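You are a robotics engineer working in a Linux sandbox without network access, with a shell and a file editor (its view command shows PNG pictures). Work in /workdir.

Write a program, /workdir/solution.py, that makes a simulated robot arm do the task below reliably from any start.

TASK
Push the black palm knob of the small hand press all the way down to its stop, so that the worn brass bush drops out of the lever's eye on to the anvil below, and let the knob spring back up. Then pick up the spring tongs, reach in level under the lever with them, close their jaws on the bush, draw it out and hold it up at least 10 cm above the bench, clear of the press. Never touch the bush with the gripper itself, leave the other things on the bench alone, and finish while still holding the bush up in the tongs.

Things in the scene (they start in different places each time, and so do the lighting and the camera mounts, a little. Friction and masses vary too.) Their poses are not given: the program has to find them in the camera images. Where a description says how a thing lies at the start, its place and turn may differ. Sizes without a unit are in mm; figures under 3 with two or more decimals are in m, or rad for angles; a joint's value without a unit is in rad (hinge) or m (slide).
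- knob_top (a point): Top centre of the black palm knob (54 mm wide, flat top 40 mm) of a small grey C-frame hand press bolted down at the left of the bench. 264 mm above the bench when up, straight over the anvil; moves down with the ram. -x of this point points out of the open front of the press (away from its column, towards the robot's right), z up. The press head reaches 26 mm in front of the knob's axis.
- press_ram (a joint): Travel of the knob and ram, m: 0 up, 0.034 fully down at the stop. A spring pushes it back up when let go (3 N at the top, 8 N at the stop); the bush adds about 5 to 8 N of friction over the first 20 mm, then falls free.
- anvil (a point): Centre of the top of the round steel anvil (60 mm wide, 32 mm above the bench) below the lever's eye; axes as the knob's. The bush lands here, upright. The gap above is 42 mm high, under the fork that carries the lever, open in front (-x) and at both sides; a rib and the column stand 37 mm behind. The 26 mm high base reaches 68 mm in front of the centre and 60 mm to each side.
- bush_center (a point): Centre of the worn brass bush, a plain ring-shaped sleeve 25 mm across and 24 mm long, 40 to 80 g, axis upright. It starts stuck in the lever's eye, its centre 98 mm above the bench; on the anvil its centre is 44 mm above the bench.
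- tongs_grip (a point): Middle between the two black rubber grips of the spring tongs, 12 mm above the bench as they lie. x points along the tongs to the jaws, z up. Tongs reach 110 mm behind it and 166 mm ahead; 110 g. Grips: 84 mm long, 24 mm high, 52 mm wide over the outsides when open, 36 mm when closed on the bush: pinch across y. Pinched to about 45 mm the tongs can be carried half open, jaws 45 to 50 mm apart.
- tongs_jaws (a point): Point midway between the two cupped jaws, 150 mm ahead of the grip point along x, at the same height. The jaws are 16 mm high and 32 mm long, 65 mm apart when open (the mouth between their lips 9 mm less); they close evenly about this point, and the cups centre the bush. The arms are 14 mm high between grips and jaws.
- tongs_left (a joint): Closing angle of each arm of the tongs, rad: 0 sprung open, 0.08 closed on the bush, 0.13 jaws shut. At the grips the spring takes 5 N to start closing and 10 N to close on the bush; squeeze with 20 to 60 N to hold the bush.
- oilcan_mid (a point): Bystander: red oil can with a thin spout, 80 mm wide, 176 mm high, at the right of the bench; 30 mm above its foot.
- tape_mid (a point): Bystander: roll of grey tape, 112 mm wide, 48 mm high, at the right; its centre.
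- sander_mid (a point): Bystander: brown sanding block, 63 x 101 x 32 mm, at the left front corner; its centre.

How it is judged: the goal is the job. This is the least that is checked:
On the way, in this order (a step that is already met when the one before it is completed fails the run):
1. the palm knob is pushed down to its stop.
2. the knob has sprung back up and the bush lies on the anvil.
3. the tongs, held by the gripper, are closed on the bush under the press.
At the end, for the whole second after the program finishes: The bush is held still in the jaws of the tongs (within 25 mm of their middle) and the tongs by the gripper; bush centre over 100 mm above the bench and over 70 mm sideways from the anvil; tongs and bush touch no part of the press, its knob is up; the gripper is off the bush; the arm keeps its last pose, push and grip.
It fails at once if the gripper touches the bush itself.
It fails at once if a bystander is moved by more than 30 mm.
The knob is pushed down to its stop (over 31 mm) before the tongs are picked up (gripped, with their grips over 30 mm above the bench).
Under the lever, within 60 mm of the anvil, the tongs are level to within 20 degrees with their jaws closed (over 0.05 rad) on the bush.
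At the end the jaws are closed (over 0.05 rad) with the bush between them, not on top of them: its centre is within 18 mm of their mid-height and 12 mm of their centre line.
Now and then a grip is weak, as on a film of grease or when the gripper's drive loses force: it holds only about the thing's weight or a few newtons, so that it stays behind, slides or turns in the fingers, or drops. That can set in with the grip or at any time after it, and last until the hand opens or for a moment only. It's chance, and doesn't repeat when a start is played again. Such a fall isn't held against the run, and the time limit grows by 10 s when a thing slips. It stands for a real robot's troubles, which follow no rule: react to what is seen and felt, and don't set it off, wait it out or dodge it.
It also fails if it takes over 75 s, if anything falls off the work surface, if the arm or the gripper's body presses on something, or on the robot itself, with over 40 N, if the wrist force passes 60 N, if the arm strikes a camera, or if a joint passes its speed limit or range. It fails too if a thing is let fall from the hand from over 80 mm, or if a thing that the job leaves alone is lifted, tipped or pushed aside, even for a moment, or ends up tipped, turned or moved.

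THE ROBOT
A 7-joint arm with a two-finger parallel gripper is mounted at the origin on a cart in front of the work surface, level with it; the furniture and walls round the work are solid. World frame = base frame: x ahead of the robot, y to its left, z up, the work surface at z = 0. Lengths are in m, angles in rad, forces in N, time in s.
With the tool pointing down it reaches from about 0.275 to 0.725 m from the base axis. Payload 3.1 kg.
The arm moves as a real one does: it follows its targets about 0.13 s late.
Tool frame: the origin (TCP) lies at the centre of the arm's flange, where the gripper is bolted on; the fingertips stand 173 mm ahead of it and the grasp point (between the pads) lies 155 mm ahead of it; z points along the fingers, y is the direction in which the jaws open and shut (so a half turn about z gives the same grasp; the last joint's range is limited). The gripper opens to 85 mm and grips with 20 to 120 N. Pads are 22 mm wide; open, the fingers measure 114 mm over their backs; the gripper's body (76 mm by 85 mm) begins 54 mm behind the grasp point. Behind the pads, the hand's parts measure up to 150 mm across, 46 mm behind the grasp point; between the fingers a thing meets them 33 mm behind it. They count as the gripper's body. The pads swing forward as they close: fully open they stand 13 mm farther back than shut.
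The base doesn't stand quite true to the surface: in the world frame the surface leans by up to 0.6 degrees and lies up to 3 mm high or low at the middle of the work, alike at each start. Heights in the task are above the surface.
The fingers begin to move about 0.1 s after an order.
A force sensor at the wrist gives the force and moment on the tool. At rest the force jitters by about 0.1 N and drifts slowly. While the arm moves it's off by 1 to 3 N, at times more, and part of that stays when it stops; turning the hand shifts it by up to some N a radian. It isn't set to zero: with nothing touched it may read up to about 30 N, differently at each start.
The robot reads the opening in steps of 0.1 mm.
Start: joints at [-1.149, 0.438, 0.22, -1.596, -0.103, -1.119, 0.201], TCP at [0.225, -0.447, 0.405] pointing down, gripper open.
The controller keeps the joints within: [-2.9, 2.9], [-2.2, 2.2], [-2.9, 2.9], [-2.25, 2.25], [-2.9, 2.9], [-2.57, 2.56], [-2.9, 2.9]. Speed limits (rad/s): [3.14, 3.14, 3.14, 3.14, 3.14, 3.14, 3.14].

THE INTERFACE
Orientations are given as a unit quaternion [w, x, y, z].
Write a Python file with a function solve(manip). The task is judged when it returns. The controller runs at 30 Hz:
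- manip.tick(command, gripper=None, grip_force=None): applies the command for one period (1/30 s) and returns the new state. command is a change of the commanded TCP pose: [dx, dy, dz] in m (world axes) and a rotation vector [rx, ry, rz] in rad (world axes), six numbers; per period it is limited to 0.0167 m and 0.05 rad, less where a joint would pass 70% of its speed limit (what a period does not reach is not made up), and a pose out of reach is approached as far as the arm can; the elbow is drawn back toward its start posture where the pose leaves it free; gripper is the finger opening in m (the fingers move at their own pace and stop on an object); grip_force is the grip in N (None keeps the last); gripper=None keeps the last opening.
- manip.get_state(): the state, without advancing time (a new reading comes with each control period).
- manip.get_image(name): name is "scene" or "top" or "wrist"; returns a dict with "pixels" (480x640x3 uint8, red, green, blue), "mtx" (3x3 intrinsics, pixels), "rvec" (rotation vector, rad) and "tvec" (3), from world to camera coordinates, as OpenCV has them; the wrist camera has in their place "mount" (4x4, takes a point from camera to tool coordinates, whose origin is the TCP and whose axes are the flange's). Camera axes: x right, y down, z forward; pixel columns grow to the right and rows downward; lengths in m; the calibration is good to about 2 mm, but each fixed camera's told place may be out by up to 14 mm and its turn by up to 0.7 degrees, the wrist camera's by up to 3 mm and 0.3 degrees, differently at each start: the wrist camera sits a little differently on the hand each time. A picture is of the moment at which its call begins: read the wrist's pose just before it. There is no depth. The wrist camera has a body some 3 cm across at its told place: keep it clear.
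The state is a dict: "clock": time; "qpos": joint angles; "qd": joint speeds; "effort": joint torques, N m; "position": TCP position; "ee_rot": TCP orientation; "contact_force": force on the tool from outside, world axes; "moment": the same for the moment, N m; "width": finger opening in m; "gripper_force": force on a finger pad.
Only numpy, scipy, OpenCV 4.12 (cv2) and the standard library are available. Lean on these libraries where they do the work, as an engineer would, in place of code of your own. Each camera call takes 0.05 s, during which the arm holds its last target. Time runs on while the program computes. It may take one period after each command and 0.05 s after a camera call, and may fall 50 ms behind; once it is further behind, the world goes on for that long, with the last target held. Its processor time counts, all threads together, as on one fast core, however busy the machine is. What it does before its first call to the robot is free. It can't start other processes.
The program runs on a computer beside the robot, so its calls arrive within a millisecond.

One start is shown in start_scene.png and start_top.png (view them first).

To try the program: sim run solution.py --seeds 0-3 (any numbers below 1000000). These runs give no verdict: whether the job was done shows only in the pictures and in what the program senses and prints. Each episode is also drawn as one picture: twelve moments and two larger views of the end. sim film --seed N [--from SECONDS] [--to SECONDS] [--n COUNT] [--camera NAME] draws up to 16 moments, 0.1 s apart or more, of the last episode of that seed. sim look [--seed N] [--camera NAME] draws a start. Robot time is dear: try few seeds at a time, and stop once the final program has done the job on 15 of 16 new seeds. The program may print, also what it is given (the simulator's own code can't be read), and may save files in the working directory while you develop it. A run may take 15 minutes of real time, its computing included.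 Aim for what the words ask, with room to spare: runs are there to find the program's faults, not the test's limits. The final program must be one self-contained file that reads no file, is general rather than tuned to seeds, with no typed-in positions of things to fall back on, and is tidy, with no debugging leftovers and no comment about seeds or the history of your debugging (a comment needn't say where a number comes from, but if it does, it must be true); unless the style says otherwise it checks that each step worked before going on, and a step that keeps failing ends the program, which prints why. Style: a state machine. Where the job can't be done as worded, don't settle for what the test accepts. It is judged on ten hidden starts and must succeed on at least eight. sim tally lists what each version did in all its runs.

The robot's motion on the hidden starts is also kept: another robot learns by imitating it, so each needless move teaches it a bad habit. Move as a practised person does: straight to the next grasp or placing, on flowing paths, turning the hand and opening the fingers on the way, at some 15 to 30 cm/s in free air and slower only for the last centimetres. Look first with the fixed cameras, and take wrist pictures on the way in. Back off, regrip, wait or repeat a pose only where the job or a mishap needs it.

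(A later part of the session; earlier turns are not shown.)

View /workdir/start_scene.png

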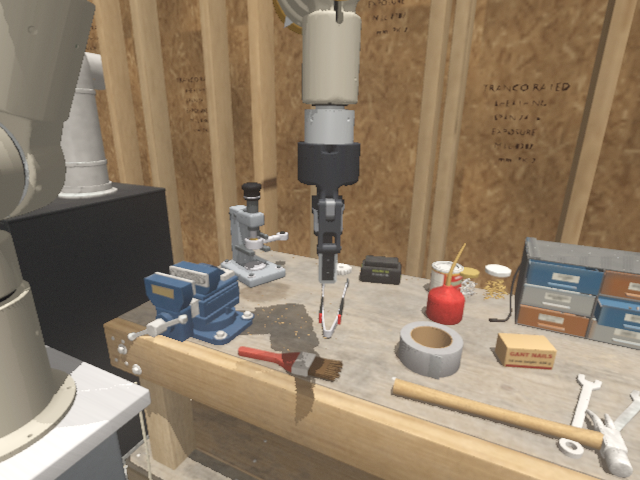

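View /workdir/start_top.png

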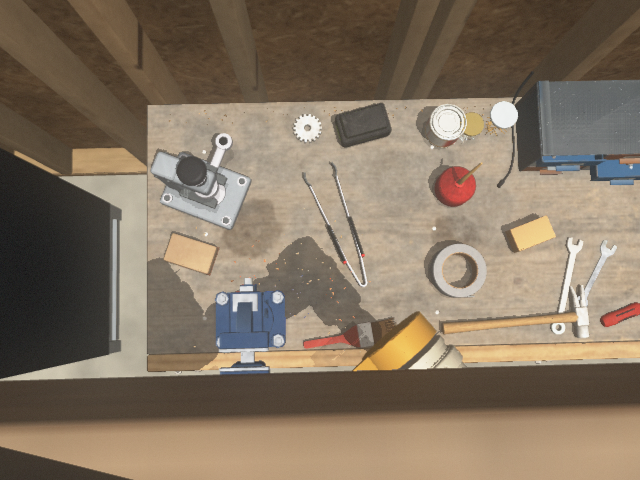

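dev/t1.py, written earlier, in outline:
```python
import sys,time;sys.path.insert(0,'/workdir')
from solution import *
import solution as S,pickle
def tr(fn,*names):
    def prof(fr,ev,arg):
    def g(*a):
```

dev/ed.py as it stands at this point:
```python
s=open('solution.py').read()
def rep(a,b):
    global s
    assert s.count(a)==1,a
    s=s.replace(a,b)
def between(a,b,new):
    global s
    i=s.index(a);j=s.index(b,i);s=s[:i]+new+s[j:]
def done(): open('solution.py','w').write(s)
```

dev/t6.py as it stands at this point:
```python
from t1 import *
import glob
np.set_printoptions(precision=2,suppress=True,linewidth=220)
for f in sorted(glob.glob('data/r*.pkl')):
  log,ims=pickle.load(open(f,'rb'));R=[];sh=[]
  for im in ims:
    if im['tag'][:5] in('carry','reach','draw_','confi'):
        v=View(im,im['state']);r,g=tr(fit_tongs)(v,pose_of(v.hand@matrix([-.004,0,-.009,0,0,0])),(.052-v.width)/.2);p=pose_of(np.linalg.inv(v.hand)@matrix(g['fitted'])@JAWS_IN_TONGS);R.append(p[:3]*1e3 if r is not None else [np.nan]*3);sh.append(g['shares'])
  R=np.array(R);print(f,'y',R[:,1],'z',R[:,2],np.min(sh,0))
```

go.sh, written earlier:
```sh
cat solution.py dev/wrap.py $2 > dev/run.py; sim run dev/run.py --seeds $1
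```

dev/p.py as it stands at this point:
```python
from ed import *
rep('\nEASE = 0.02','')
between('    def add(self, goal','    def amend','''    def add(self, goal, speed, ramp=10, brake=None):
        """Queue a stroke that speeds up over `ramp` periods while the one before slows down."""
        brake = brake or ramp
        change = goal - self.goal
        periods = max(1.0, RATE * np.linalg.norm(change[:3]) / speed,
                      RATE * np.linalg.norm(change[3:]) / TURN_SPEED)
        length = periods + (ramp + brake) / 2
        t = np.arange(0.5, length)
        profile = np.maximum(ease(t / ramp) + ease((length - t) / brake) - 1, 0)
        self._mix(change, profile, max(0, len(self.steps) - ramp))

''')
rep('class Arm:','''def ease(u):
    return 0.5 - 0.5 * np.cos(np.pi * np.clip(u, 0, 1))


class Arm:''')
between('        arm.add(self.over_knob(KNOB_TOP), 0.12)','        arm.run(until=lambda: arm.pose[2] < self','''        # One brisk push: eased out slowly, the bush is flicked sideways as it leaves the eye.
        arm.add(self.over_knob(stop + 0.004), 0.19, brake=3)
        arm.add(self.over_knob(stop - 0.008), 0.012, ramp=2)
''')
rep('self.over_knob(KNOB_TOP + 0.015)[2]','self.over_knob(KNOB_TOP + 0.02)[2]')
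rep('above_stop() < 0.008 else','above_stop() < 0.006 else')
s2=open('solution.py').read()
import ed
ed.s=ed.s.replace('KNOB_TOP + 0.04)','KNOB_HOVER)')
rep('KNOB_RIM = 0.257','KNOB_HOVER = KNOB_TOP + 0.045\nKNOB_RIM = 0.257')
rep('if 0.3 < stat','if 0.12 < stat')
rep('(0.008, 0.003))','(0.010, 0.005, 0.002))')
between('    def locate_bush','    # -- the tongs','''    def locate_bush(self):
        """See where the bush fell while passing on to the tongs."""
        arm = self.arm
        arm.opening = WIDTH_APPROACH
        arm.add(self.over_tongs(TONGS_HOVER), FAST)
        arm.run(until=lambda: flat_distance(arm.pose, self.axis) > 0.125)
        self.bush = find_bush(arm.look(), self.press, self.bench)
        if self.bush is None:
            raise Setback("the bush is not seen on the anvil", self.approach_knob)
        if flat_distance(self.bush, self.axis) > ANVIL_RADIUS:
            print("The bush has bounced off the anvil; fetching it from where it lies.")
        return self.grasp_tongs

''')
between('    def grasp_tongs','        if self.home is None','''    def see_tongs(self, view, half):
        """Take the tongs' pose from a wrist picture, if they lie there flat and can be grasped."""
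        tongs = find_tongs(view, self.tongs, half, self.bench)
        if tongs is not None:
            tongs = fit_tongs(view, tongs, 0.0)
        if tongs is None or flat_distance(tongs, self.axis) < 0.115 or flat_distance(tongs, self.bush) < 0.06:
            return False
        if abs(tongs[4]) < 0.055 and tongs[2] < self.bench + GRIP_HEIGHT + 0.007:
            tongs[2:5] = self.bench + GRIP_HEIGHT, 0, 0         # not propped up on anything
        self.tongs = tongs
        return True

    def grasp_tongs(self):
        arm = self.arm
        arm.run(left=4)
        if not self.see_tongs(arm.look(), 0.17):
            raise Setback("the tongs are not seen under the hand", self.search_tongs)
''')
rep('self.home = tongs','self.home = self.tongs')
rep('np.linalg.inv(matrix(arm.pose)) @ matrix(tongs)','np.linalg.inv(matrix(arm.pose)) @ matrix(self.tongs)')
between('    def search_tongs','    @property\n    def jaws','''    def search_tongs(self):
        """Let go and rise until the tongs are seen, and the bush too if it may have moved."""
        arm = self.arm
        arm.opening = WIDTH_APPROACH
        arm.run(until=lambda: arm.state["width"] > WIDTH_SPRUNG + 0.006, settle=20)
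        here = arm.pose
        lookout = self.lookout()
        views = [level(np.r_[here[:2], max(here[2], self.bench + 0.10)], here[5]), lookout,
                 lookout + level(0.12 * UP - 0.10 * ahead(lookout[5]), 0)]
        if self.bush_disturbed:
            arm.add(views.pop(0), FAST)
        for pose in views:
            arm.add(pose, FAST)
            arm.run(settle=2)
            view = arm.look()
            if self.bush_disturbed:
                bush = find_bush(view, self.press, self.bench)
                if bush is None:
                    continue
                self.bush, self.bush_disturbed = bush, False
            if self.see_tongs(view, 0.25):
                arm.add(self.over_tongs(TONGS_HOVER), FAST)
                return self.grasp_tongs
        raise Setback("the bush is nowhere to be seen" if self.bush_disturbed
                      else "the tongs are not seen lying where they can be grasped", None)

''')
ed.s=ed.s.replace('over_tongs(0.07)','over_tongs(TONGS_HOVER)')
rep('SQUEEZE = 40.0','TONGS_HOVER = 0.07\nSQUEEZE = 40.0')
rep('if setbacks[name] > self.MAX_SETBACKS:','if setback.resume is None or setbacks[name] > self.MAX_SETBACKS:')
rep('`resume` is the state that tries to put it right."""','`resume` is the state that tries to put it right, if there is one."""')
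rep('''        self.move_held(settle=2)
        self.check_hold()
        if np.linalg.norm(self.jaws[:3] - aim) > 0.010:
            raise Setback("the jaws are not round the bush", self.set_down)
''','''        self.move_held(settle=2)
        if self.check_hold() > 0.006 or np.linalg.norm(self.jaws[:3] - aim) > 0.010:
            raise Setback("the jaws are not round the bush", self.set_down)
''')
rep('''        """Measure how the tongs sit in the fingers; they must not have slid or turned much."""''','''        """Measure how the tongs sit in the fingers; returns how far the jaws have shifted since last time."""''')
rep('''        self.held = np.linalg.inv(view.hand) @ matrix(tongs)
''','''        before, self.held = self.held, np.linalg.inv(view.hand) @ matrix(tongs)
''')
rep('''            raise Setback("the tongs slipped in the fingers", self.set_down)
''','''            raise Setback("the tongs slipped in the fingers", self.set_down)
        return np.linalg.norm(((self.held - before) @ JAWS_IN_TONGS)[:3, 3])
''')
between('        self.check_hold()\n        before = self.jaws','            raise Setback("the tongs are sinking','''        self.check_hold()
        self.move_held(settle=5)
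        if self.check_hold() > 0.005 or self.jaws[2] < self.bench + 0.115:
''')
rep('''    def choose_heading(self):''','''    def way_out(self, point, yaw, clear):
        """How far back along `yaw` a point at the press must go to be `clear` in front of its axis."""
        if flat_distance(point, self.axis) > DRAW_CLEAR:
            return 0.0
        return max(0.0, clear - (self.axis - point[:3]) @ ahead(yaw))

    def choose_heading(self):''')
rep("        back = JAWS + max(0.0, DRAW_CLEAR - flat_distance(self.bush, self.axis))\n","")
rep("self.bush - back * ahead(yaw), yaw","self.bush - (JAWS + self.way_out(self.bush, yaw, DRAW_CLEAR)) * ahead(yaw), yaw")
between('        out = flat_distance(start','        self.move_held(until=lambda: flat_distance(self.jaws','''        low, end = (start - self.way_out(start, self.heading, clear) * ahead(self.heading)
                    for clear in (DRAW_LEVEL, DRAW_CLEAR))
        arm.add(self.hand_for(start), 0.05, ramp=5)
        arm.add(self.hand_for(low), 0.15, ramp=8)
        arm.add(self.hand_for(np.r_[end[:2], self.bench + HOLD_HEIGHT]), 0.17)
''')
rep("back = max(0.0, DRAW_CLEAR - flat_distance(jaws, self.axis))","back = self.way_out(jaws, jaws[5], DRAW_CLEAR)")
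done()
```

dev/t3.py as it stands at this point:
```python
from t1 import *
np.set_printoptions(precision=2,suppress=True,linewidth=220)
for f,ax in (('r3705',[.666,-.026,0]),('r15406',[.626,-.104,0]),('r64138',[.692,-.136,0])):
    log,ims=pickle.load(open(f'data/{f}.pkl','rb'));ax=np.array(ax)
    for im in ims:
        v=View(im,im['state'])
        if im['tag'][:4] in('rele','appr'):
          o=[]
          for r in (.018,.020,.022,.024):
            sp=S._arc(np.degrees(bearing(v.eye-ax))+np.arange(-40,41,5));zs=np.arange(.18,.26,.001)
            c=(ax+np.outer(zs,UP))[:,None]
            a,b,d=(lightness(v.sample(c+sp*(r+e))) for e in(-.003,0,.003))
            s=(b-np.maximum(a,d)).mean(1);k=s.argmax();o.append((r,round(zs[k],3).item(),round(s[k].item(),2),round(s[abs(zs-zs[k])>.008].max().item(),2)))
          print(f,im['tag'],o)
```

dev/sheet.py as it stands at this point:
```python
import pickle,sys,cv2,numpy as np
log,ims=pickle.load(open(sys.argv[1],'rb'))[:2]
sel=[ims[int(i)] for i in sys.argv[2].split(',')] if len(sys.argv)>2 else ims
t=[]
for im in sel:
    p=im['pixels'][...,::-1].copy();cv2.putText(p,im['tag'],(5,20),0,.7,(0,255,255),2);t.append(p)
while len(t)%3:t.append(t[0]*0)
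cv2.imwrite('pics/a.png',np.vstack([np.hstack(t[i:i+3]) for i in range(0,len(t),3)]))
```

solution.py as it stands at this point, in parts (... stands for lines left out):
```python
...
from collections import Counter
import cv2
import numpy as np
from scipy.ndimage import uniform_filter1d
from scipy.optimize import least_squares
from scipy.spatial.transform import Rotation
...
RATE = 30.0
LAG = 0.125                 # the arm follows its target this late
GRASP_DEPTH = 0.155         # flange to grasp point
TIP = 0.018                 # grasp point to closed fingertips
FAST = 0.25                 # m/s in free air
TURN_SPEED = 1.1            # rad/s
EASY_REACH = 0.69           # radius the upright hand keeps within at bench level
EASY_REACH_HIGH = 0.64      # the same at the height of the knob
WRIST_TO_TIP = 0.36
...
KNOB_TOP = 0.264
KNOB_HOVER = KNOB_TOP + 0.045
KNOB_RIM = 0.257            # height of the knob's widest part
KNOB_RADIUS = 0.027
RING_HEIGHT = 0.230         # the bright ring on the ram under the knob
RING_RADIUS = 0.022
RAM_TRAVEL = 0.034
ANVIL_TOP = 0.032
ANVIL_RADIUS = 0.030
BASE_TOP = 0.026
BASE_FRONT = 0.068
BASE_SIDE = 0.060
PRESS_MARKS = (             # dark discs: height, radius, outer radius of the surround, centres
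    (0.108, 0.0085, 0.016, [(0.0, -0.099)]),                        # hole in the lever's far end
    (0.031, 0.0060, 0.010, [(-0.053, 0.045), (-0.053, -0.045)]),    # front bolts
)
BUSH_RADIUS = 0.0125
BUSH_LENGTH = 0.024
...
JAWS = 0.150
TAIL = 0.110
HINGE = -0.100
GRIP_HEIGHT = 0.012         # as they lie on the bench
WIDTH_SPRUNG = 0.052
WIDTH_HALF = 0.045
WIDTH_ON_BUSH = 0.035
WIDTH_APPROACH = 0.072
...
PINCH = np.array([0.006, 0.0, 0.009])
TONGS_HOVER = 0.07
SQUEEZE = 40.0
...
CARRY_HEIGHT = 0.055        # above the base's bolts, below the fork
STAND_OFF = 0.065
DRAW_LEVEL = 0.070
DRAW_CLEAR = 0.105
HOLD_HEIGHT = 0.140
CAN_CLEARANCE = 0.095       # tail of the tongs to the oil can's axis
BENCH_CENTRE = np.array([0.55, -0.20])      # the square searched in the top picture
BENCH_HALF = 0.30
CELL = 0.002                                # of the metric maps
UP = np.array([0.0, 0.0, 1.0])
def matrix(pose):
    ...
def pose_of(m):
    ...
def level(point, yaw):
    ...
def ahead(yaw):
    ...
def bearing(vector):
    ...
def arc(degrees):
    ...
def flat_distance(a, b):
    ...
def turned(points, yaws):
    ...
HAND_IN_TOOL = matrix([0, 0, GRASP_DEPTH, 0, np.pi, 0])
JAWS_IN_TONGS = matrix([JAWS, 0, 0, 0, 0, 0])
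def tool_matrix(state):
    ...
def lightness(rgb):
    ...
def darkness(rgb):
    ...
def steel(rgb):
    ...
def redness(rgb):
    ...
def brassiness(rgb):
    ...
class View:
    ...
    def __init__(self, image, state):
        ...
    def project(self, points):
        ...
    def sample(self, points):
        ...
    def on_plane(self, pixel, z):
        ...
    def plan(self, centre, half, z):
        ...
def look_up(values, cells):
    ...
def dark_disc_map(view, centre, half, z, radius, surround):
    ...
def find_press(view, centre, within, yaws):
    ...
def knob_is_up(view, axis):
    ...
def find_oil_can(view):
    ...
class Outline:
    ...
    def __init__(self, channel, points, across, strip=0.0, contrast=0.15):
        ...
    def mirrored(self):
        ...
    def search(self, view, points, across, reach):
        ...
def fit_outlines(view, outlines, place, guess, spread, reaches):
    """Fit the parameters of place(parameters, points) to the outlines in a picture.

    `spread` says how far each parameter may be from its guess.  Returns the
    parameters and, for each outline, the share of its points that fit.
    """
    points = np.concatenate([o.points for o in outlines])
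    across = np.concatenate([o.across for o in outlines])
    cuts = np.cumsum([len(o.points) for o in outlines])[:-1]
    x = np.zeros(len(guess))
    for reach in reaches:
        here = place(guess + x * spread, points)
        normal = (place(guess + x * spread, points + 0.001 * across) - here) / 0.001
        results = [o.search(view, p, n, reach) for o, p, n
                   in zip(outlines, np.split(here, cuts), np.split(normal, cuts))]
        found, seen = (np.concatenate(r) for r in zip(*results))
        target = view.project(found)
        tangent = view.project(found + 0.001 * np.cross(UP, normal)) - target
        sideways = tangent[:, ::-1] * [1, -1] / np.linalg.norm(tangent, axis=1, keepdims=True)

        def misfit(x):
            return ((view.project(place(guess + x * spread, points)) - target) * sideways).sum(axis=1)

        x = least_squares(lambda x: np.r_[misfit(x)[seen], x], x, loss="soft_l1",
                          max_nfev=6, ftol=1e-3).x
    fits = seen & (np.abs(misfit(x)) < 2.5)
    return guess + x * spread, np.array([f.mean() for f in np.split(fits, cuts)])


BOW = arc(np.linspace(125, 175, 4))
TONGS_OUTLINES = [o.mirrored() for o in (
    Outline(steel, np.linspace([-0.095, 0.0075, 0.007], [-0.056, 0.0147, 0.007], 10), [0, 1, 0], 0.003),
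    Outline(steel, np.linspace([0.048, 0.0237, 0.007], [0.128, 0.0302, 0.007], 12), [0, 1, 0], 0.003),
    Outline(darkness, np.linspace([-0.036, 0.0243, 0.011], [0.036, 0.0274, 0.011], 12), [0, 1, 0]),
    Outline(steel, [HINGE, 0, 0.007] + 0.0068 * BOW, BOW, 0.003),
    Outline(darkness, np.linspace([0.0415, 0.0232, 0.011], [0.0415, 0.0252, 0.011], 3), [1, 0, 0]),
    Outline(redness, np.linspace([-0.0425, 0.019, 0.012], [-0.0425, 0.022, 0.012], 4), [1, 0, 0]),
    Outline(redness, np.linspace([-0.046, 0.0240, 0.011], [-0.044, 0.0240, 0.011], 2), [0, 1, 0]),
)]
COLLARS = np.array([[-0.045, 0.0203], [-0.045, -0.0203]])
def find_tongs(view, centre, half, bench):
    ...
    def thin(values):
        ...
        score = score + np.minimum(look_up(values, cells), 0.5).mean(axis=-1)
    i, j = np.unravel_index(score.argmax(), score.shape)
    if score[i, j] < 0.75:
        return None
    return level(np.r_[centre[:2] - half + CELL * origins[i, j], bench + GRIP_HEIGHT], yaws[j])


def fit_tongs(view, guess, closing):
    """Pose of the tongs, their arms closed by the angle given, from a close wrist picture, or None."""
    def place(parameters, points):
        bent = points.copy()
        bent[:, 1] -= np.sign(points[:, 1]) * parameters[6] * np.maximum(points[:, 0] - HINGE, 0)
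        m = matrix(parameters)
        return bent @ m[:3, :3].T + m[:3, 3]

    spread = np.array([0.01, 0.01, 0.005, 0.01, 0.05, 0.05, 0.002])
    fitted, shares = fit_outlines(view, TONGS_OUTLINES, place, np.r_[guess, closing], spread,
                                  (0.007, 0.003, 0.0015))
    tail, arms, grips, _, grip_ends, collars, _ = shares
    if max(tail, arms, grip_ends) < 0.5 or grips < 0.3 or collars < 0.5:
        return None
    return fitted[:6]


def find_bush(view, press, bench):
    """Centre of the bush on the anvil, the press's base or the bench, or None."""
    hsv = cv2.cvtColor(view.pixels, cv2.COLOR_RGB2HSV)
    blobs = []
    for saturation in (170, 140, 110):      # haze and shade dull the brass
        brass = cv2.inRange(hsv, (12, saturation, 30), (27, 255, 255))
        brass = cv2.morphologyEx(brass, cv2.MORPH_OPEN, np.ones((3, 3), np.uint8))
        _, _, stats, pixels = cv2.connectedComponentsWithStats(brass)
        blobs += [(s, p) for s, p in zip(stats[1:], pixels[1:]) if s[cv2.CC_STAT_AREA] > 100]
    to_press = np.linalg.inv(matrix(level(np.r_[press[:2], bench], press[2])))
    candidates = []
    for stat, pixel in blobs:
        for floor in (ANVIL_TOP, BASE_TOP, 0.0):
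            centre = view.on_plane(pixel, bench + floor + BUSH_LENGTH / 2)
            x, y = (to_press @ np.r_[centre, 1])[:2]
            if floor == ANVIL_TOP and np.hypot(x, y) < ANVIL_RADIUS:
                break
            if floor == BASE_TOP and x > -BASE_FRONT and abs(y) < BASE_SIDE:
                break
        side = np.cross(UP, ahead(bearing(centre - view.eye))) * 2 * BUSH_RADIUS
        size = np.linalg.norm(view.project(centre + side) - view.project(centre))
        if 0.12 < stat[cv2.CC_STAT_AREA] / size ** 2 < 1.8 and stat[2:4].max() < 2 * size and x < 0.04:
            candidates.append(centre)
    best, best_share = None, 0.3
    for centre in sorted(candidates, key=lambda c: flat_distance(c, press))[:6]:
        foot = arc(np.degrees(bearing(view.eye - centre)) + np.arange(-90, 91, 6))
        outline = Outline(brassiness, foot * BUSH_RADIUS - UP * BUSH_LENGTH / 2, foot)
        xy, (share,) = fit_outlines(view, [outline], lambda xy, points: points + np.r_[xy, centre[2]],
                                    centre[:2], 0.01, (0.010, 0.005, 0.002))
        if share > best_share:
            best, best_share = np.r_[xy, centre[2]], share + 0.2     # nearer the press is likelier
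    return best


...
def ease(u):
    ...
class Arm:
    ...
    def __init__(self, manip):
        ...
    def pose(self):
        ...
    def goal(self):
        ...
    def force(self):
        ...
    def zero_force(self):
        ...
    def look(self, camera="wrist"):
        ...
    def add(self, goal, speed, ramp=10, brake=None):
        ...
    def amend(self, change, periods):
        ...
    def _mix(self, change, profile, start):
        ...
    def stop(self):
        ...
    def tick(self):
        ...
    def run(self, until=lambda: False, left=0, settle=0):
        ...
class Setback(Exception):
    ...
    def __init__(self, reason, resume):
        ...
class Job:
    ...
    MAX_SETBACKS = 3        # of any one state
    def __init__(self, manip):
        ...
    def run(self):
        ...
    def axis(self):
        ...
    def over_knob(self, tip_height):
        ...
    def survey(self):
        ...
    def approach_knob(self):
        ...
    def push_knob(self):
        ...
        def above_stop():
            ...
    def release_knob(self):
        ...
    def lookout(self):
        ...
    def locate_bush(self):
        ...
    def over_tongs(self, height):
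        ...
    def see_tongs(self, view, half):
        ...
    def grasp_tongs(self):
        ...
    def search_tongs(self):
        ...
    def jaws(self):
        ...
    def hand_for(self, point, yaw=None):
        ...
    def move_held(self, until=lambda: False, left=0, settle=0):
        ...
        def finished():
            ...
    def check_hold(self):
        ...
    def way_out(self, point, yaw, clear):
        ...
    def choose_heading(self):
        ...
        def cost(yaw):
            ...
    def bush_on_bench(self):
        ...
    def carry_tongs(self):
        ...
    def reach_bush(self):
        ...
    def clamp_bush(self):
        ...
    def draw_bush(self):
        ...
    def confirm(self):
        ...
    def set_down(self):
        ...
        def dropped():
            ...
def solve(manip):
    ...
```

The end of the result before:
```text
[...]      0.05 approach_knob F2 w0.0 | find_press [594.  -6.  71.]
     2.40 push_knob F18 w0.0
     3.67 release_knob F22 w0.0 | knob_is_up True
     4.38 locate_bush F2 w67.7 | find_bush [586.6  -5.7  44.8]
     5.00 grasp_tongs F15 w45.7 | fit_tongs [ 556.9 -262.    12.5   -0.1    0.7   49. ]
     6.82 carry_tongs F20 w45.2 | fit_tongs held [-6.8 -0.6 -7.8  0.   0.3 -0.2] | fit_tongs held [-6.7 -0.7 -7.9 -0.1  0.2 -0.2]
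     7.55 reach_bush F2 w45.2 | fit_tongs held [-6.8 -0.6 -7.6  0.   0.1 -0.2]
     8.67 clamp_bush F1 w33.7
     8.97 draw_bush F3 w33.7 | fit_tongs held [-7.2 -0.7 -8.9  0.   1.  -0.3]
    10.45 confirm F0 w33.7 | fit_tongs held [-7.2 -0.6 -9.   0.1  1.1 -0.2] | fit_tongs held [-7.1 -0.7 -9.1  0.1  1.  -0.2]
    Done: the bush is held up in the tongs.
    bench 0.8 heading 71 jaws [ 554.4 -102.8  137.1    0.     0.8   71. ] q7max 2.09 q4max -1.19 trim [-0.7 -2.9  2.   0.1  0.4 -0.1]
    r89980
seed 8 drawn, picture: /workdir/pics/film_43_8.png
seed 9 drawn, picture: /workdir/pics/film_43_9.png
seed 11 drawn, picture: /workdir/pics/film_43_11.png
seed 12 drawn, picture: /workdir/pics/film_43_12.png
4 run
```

```bash
cd /workdir; cat > dev/t9.py <<'E'
from t1 import *
import glob
np.set_printoptions(precision=2,suppress=True,linewidth=220)
def place(p,pts):
    m=matrix(p);return pts@m[:3,:3].T+m[:3,3]
A=[]
for f in sorted(glob.glob('data/r*.pkl')):
  log,ims=pickle.load(open(f,'rb'))
  for im in [i for i in ims if i['tag'][:5]=='grasp'][:1]:
    v=View(im,im['state']);t=find_tongs(v,pose_of(v.hand),.17,0.0007)
    p,sh=fit_outlines(v,TONGS_OUTLINES,place,t,np.array([.01,.01,.003,.002,.002,.05]),(.007,.003,.0015))
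    m=matrix(p);row=[]
    for o in TONGS_OUTLINES:
        P=place(p,o.points);N=o.across@m[:3,:3].T;F,seen=o.search(v,P,N,.002);d=((F-P)*N).sum(1)*1e3;d[~seen]=np.nan
        d=d.reshape(2,-1).mean(0);k=len(d)//2;row+=[np.nanmean(d[:k]),np.nanmean(d[k:])]
    A.append(row);print(f,p[:3]*1e3,np.degrees(p[3:]),sh)
print(np.array(A));print(np.nanmedian(A,0))
E
python dev/t9.py 2>/dev/null
```

```text
data/r15406.pkl [ 505.48 -427.31   12.36] [ 0.    0.03 38.66] [1.   0.79 1.   0.   1.   1.   1.  ]
data/r2544.pkl [ 449.73 -354.8    10.34] [-0.    0.09 20.01] [1. 1. 1. 0. 1. 1. 1.]
data/r3705.pkl [ 464.68 -249.36   11.05] [0.01 0.02 5.19] [1.   1.   1.   0.25 1.   1.   1.  ]
data/r65770.pkl [ 513.54 -307.68   12.26] [-0.    0.09 14.44] [1. 1. 1. 1. 1. 1. 1.]
data/r70291.pkl [ 493.42 -333.43   10.31] [-0.    0.07 61.08] [0.95 1.   1.   0.   1.   1.   1.  ]
data/r76978.pkl [ 518.04 -331.97    8.66] [-0.    0.04 22.37] [1.   1.   1.   0.25 1.   1.   1.  ]
data/r89980.pkl [ 557.06 -261.75   11.83] [-0.    0.03 49.03] [1. 1. 1. 0. 1. 1. 1.]
data/r95352.pkl [ 543.55 -384.24   12.5 ] [-0.01  0.03 43.3 ] [0.85 1.   1.   0.   1.   1.   1.  ]
[[ 0.48  0.3  -0.26  0.03 -0.13 -0.08   nan   nan -0.2   0.2   0.   -0.15  0.2   0.  ]
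 [ 0.62  0.36 -0.05 -0.02  0.05  0.03   nan   nan -0.7  -0.4   0.3   0.    0.4  -0.1 ]
 [ 0.14 -0.08 -0.33 -0.2  -0.1   0.05  0.     nan  0.    0.4   0.   -0.2   0.5   0.2 ]
 [ 0.38  0.02 -0.12 -0.15 -0.33 -0.18  0.3   0.2  -0.2   0.15  0.35  0.1   0.1   0.2 ]
 [ 0.5   0.22 -0.02 -0.08  0.05  0.08   nan   nan -0.6  -0.35  0.3   0.05  0.3   0.2 ]
 [ 0.46  0.08 -0.1  -0.07 -0.22 -0.1   0.5    nan -0.2   0.15  0.1  -0.1   0.3   0.  ]
 [ 0.5   0.24 -0.07 -0.03 -0.08 -0.07   nan   nan -0.4   0.05  0.1  -0.15  0.4   0.  ]
 [ 0.43  0.22  0.   -0.03 -0.1  -0.1    nan   nan -0.4   0.1   0.2  -0.15  0.4   0.2 ]]
[ 0.47  0.22 -0.08 -0.05 -0.1  -0.08  0.3   0.2  -0.3   0.12  0.15 -0.13  0.35  0.1 ]
```

```bash
cd /workdir; cat > dev/p.py <<'E'
from ed import *
rep('[-0.095, 0.0075, 0.007], [-0.056, 0.0147, 0.007]','[-0.095, 0.0080, 0.007], [-0.056, 0.0148, 0.007]')
rep('[0.048, 0.0237, 0.007], [0.128, 0.0302, 0.007]','[0.048, 0.0236, 0.007], [0.128, 0.0301, 0.007]')
rep('[-0.036, 0.0243, 0.011], [0.036, 0.0274, 0.011]','[-0.036, 0.0242, 0.011], [0.036, 0.0273, 0.011]')
rep('0.0068 * BOW','0.007 * BOW')
rep('[-0.046, 0.0240, 0.011], [-0.044, 0.0240, 0.011]','[-0.046, 0.0242, 0.011], [-0.044, 0.0242, 0.011]')
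rep('def fit_tongs(view, guess, closing):','def fit_tongs(view, guess, closing, flat=False):')
rep('spread = np.array([0.01, 0.01, 0.005, 0.01, 0.05, 0.05, 0.002])','spread = np.array([0.01, 0.01, 0.005, 0.01, 0.002 if flat else 0.05, 0.05, 0.002])')
between('''        """Take the tongs' pose''','        self.tongs = tongs\n        return True','''        """Take the tongs' pose from a wrist picture, if they lie where they can be grasped."""
        rough = find_tongs(view, self.tongs, half, self.bench)
        if rough is None:
            return False
        lying = self.bench + GRIP_HEIGHT
        # Once dropped they may be propped up on the press or the bush.
        tongs = None if self.pinched is None else fit_tongs(view, rough, 0.0)
        propped = tongs is not None and (tongs[4] < -0.045 or tongs[2] > lying + 0.007)
        if not propped:
            tongs = fit_tongs(view, rough, 0.0, flat=True)
        if tongs is None or flat_distance(tongs, self.axis) < 0.115 or flat_distance(tongs, self.bush) < 0.06:
            return False
        if propped:
            tongs[2] = max(tongs[2], lying)
        else:
            tongs[2:5] = lying, 0, 0
''')
rep('''        if 0.12 < stat[cv2.CC_STAT_AREA] / size ** 2 < 1.8 and stat[2:4].max() < 2 * size and x < 0.04:
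''','''        right_size = 0.12 < stat[cv2.CC_STAT_AREA] / size ** 2 < 1.8 and stat[2:4].max() < 2 * size
        if right_size and x < 0.04 and np.hypot(x, y) < 0.33:
''')
rep('None, 0.3\n','None, 0.35\n')
done()
E
python dev/p.py; OPENBLAS_NUM_THREADS=1 python dev/t6.py; sh dev/go.sh 11,13,14,15 | cut -c1-170
```

```text
data/r15406.pkl y [-0.87 -0.71 -0.64 -0.59 -0.72 -0.71] z [ -7.47  -7.23  -7.25 -11.11 -10.93 -10.89] [1.   0.   0.62 0.25 1.   1.   1.  ]
data/r2544.pkl y [-1.57 -1.57 -1.49 -1.48 -1.36 -1.3 ] z [-6.07 -6.04 -5.91 -8.71 -8.74 -8.76] [1.   0.08 0.67 0.   1.   1.   1.  ]
seed 11: ran (12.5 s)
  peaks (forces smoothed over 0.04 s; joint_speed as a share of its limit): {'wrist_N': 18.68, 'joint_speed': 0.24}
  printed:
     0.00 survey F0 w85.4 | find_press [ 650. -138.   59.] | find_oil_can [ 541.6 -584.6]
     0.05 approach_knob F2 w0.0 | find_press [ 668. -134.   59.]
     2.17 push_knob F16 w0.0
     3.53 release_knob F19 w0.0 | knob_is_up True
     4.25 locate_bush F4 w71.4 | find_bush [ 669.2 -135.4   44.4]
     4.90 grasp_tongs F19 w45.7 | fit_tongs [ 466.3 -401.6    1.4    0.1    0.5   30.3]
     6.98 carry_tongs F19 w45.2 | fit_tongs held [ -6.3   0.4 -10.6   0.2  -0.9   0.1] | fit_tongs held [ -6.2   0.3 -10.9   0.2  -1.1   0.1]
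     8.02 reach_bush F3 w45.2 | fit_tongs held [ -6.2   0.3 -10.8   0.1  -1.    0. ]
     9.13 clamp_bush F2 w33.6
     9.43 draw_bush F4 w33.6 | fit_tongs held [ -6.6   0.4 -11.9   0.   -0.2   0.1]
    10.88 confirm F2 w33.6 | fit_tongs held [ -6.5   0.3 -12.1   0.   -0.2   0.1] | fit_tongs held [ -6.5   0.3 -12.1   0.   -0.2   0.1]
    Done: the bush is held up in the tongs.
    bench 0.4 heading 59 jaws [ 616.  -224.8  136.9   -0.1    0.7   59.1] q7max 2.15 q4max -0.94 trim [-0.4 -2.8  2.1  0.   0.4 -0. ]
    r85992
seed 13: ran (12.33 s)
  peaks (forces smoothed over 0.04 s; joint_speed as a share of its limit): {'wrist_N': 22.53, 'joint_speed': 0.25}
  printed:
     0.00 survey F0 w85.4 | find_press [ 674. -110.   68.] | find_oil_can [ 581.7 -551.2]
     0.05 approach_knob F2 w0.0 | find_press [ 658. -120.   68.]
     2.30 push_knob F17 w0.0
     3.70 release_knob F23 w0.0 | knob_is_up True
     4.42 locate_bush F3 w71.9 | find_bush [ 659.5 -119.8   44.5]
     5.13 grasp_tongs F19 w45.7 | fit_tongs [ 498.9 -339.9   12.1   -0.1    0.    42.5]
     7.02 carry_tongs F27 w45.2 | fit_tongs held [-6.2  0.9 -8.5  0.  -0.2  0.2] | fit_tongs held [-6.3  1.  -8.3  0.1 -0.1  0.3]
     7.82 reach_bush F2 w45.2 | fit_tongs held [-6.1  1.  -8.6  0.2 -0.4  0.2]
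     8.93 clamp_bush F1 w33.7
     9.23 draw_bush F3 w33.7 | fit_tongs held [-6.6  1.1 -9.7  0.   0.6  0.3]
    10.72 confirm F2 w33.7 | fit_tongs held [ -6.4   1.  -10.    0.    0.4   0.3] | fit_tongs held [ -6.4   1.  -10.   -0.    0.3   0.3]
    Done: the bush is held up in the tongs.
    bench 0.5 heading 68 jaws [ 619.7 -217.1  136.9   -0.1    0.6   68.1] q7max 2.05 q4max -0.95 trim [-0.  -3.1  2.4 -0.   0.4 -0. ]
    r17776
seed 14: ran (12.67 s)
  peaks (forces smoothed over 0.04 s; joint_speed as a share of its limit): {'wrist_N': 20.16, 'joint_speed': 0.27}
  printed:
     0.00 survey F0 w85.4 | find_press [ 566. -126.   88.] | find_oil_can [ 616.8 -498.6]
     0.05 approach_knob F2 w0.0 | find_press [ 568. -140.   88.]
     1.93 push_knob F16 w-0.0
     3.13 release_knob F21 w0.0 | knob_is_up True
     3.85 locate_bush F3 w71.9 | find_bush [ 571.  -140.9   45.4]
     4.57 grasp_tongs F13 w45.7 | fit_tongs [ 472.5 -386.    12.7   -0.1    0.    17. ]
     6.72 carry_tongs F12 w45.2 | fit_tongs held [-5.7  0.2 -8.7 -0.  -0.6  0.2] | fit_tongs held [-5.4  0.3 -9.  -0.1 -0.8  0.1]
     8.15 reach_bush F2 w45.2 | fit_tongs held [-5.3  0.1 -9.1 -0.1 -0.9  0. ]
     9.27 clamp_bush F1 w33.7
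     9.57 draw_bush F3 w33.7 | fit_tongs held [ -5.6   0.2 -10.6   0.   -0.2   0.1]
    11.05 confirm F1 w33.7 | fit_tongs held [ -5.7   0.3 -10.4   0.   -0.1   0.2] | fit_tongs held [ -5.6   0.3 -10.5  -0.   -0.1   0.2]
    Done: the bush is held up in the tongs.
    bench 1.4 heading 82 jaws [ 556.1 -243.9  139.2   -0.     0.7   82.1] q7max 2.36 q4max -1.13 trim [-0.4 -2.9 -0.1  0.2  0.3 -0. ]
    r98864
seed 15: ran (12.53 s)
  peaks (forces smoothed over 0.04 s; joint_speed as a share of its limit): {'wrist_N': 22.15, 'joint_speed': 0.26}
  printed:
     0.00 survey F0 w85.4 | find_press [ 672. -108.   54.] | find_oil_can [ 558.  -514.6]
     0.05 approach_knob F2 w0.0 | find_press [ 678. -114.   54.]
     2.30 push_knob F15 w0.0
     3.67 release_knob F19 w0.0 | knob_is_up True
     4.35 locate_bush F2 w71.9 | find_bush [ 675.8 -116.9   44.3]
     5.13 grasp_tongs F24 w45.7 | fit_tongs [ 441.  -287.1    6.2   -0.5    0.1   58.7]
     7.08 carry_tongs F26 w45.2 | fit_tongs held [-6.4 -3.  -7.9  0.1 -0.8 -0.9] | fit_tongs held [-6.3 -3.  -8.   0.1 -1.  -0.8]
     8.02 reach_bush F2 w45.2 | fit_tongs held [-6.2 -3.  -8.2  0.1 -1.  -0.8]
     9.13 clamp_bush F1 w33.9
     9.43 draw_bush F3 w33.9 | fit_tongs held [-6.6 -3.1 -9.5  0.1 -0.5 -1. ]
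    10.92 confirm F1 w33.9 | fit_tongs held [-6.6 -3.2 -9.6  0.1 -0.5 -1.1] | fit_tongs held [-6.6 -3.1 -9.5  0.1 -0.5 -1. ]
    Done: the bush is held up in the tongs.
    bench 0.3 heading 54 jaws [ 617.1 -198.7  136.7    0.1    0.4   53.9] q7max 2.22 q4max -0.94 trim [-0.4 -2.7  1.9  0.   0.4 -0. ]
    r97672
seed 11 drawn, picture: /workdir/pics/film_47_11.png
seed 13 drawn, picture: /workdir/pics/film_47_13.png
seed 14 drawn, picture: /workdir/pics/film_47_14.png
seed 15 drawn, picture: /workdir/pics/film_47_15.png
4 run
Traceback (most recent call last):
  File "/workdir/dev/t6.py", line 9, in <module>
    R=np.array(R);print(f,'y',R[:,1],'z',R[:,2],np.min(sh,0))
                              ~^^^^^
IndexError: too many indices for array: array is 1-dimensional, but 2 were indexed
```

```bash
cd /workdir; cat > dev/t10.py <<'E'
from t1 import *
np.set_printoptions(precision=3,suppress=True,linewidth=220)
o=[]
for f in ('r85992','r97672'):
    log,ims=pickle.load(open(f'data/{f}.pkl','rb'));im=[i for i in ims if i['tag'][:5]=='grasp'][0]
    v=View(im,im['state']);t=find_tongs(v,pose_of(v.hand),.17,0.0007);r,g=tr(fit_tongs)(v,t,0.,True);print(t,g['fitted'],g['shares'],pose_of(v.hand));o.append(overlay(v,g['fitted'],g['fitted'][6])[:,200:1100])
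P=np.full((400,1800,3),255,np.uint8)
t=np.array([s['clock'] for s in log]);p=np.array([(tool_matrix(s)@HAND_IN_TOOL)[:3,3] for s in log]);sp=np.linalg.norm(np.diff(p,axis=0),axis=1)/np.diff(t)
for y in(.1,.2,.3):cv2.line(P,(0,int(390-y*1100)),(1800,int(390-y*1100)),(200,200,200))
cv2.polylines(P,[np.c_[t[1:]*155,390-sp*1100].astype(np.int32)],0,(200,0,0),2);cv2.polylines(P,[np.c_[t*155,390-p[:,2]*1100].astype(np.int32)],0,(0,150,0),1)
for i in ims:cv2.putText(P,'|'+i['tag'][:5],(int(i['state']['clock']*155),14),0,.4,(0,0,200))
cv2.imwrite('pics/a.png',np.vstack([np.hstack(o),P]))
E
python dev/t10.py
```

View /workdir/pics/a.png

```text
[ 0.465 -0.403  0.013  0.     0.     0.524] [ 0.466 -0.402  0.002  0.001  0.003  0.529 -0.005] [1. 1. 1. 0. 1. 1. 1.] [ 0.482 -0.38   0.103  0.003  0.001  0.585]
[ 0.44  -0.289  0.013  0.     0.     1.03 ] [ 0.441 -0.287  0.002 -0.002  0.002  1.024 -0.005] [0.55 1.   1.   0.   1.   1.   1.  ] [ 0.463 -0.269  0.107 -0.002 -0.002  0.96 ]
```

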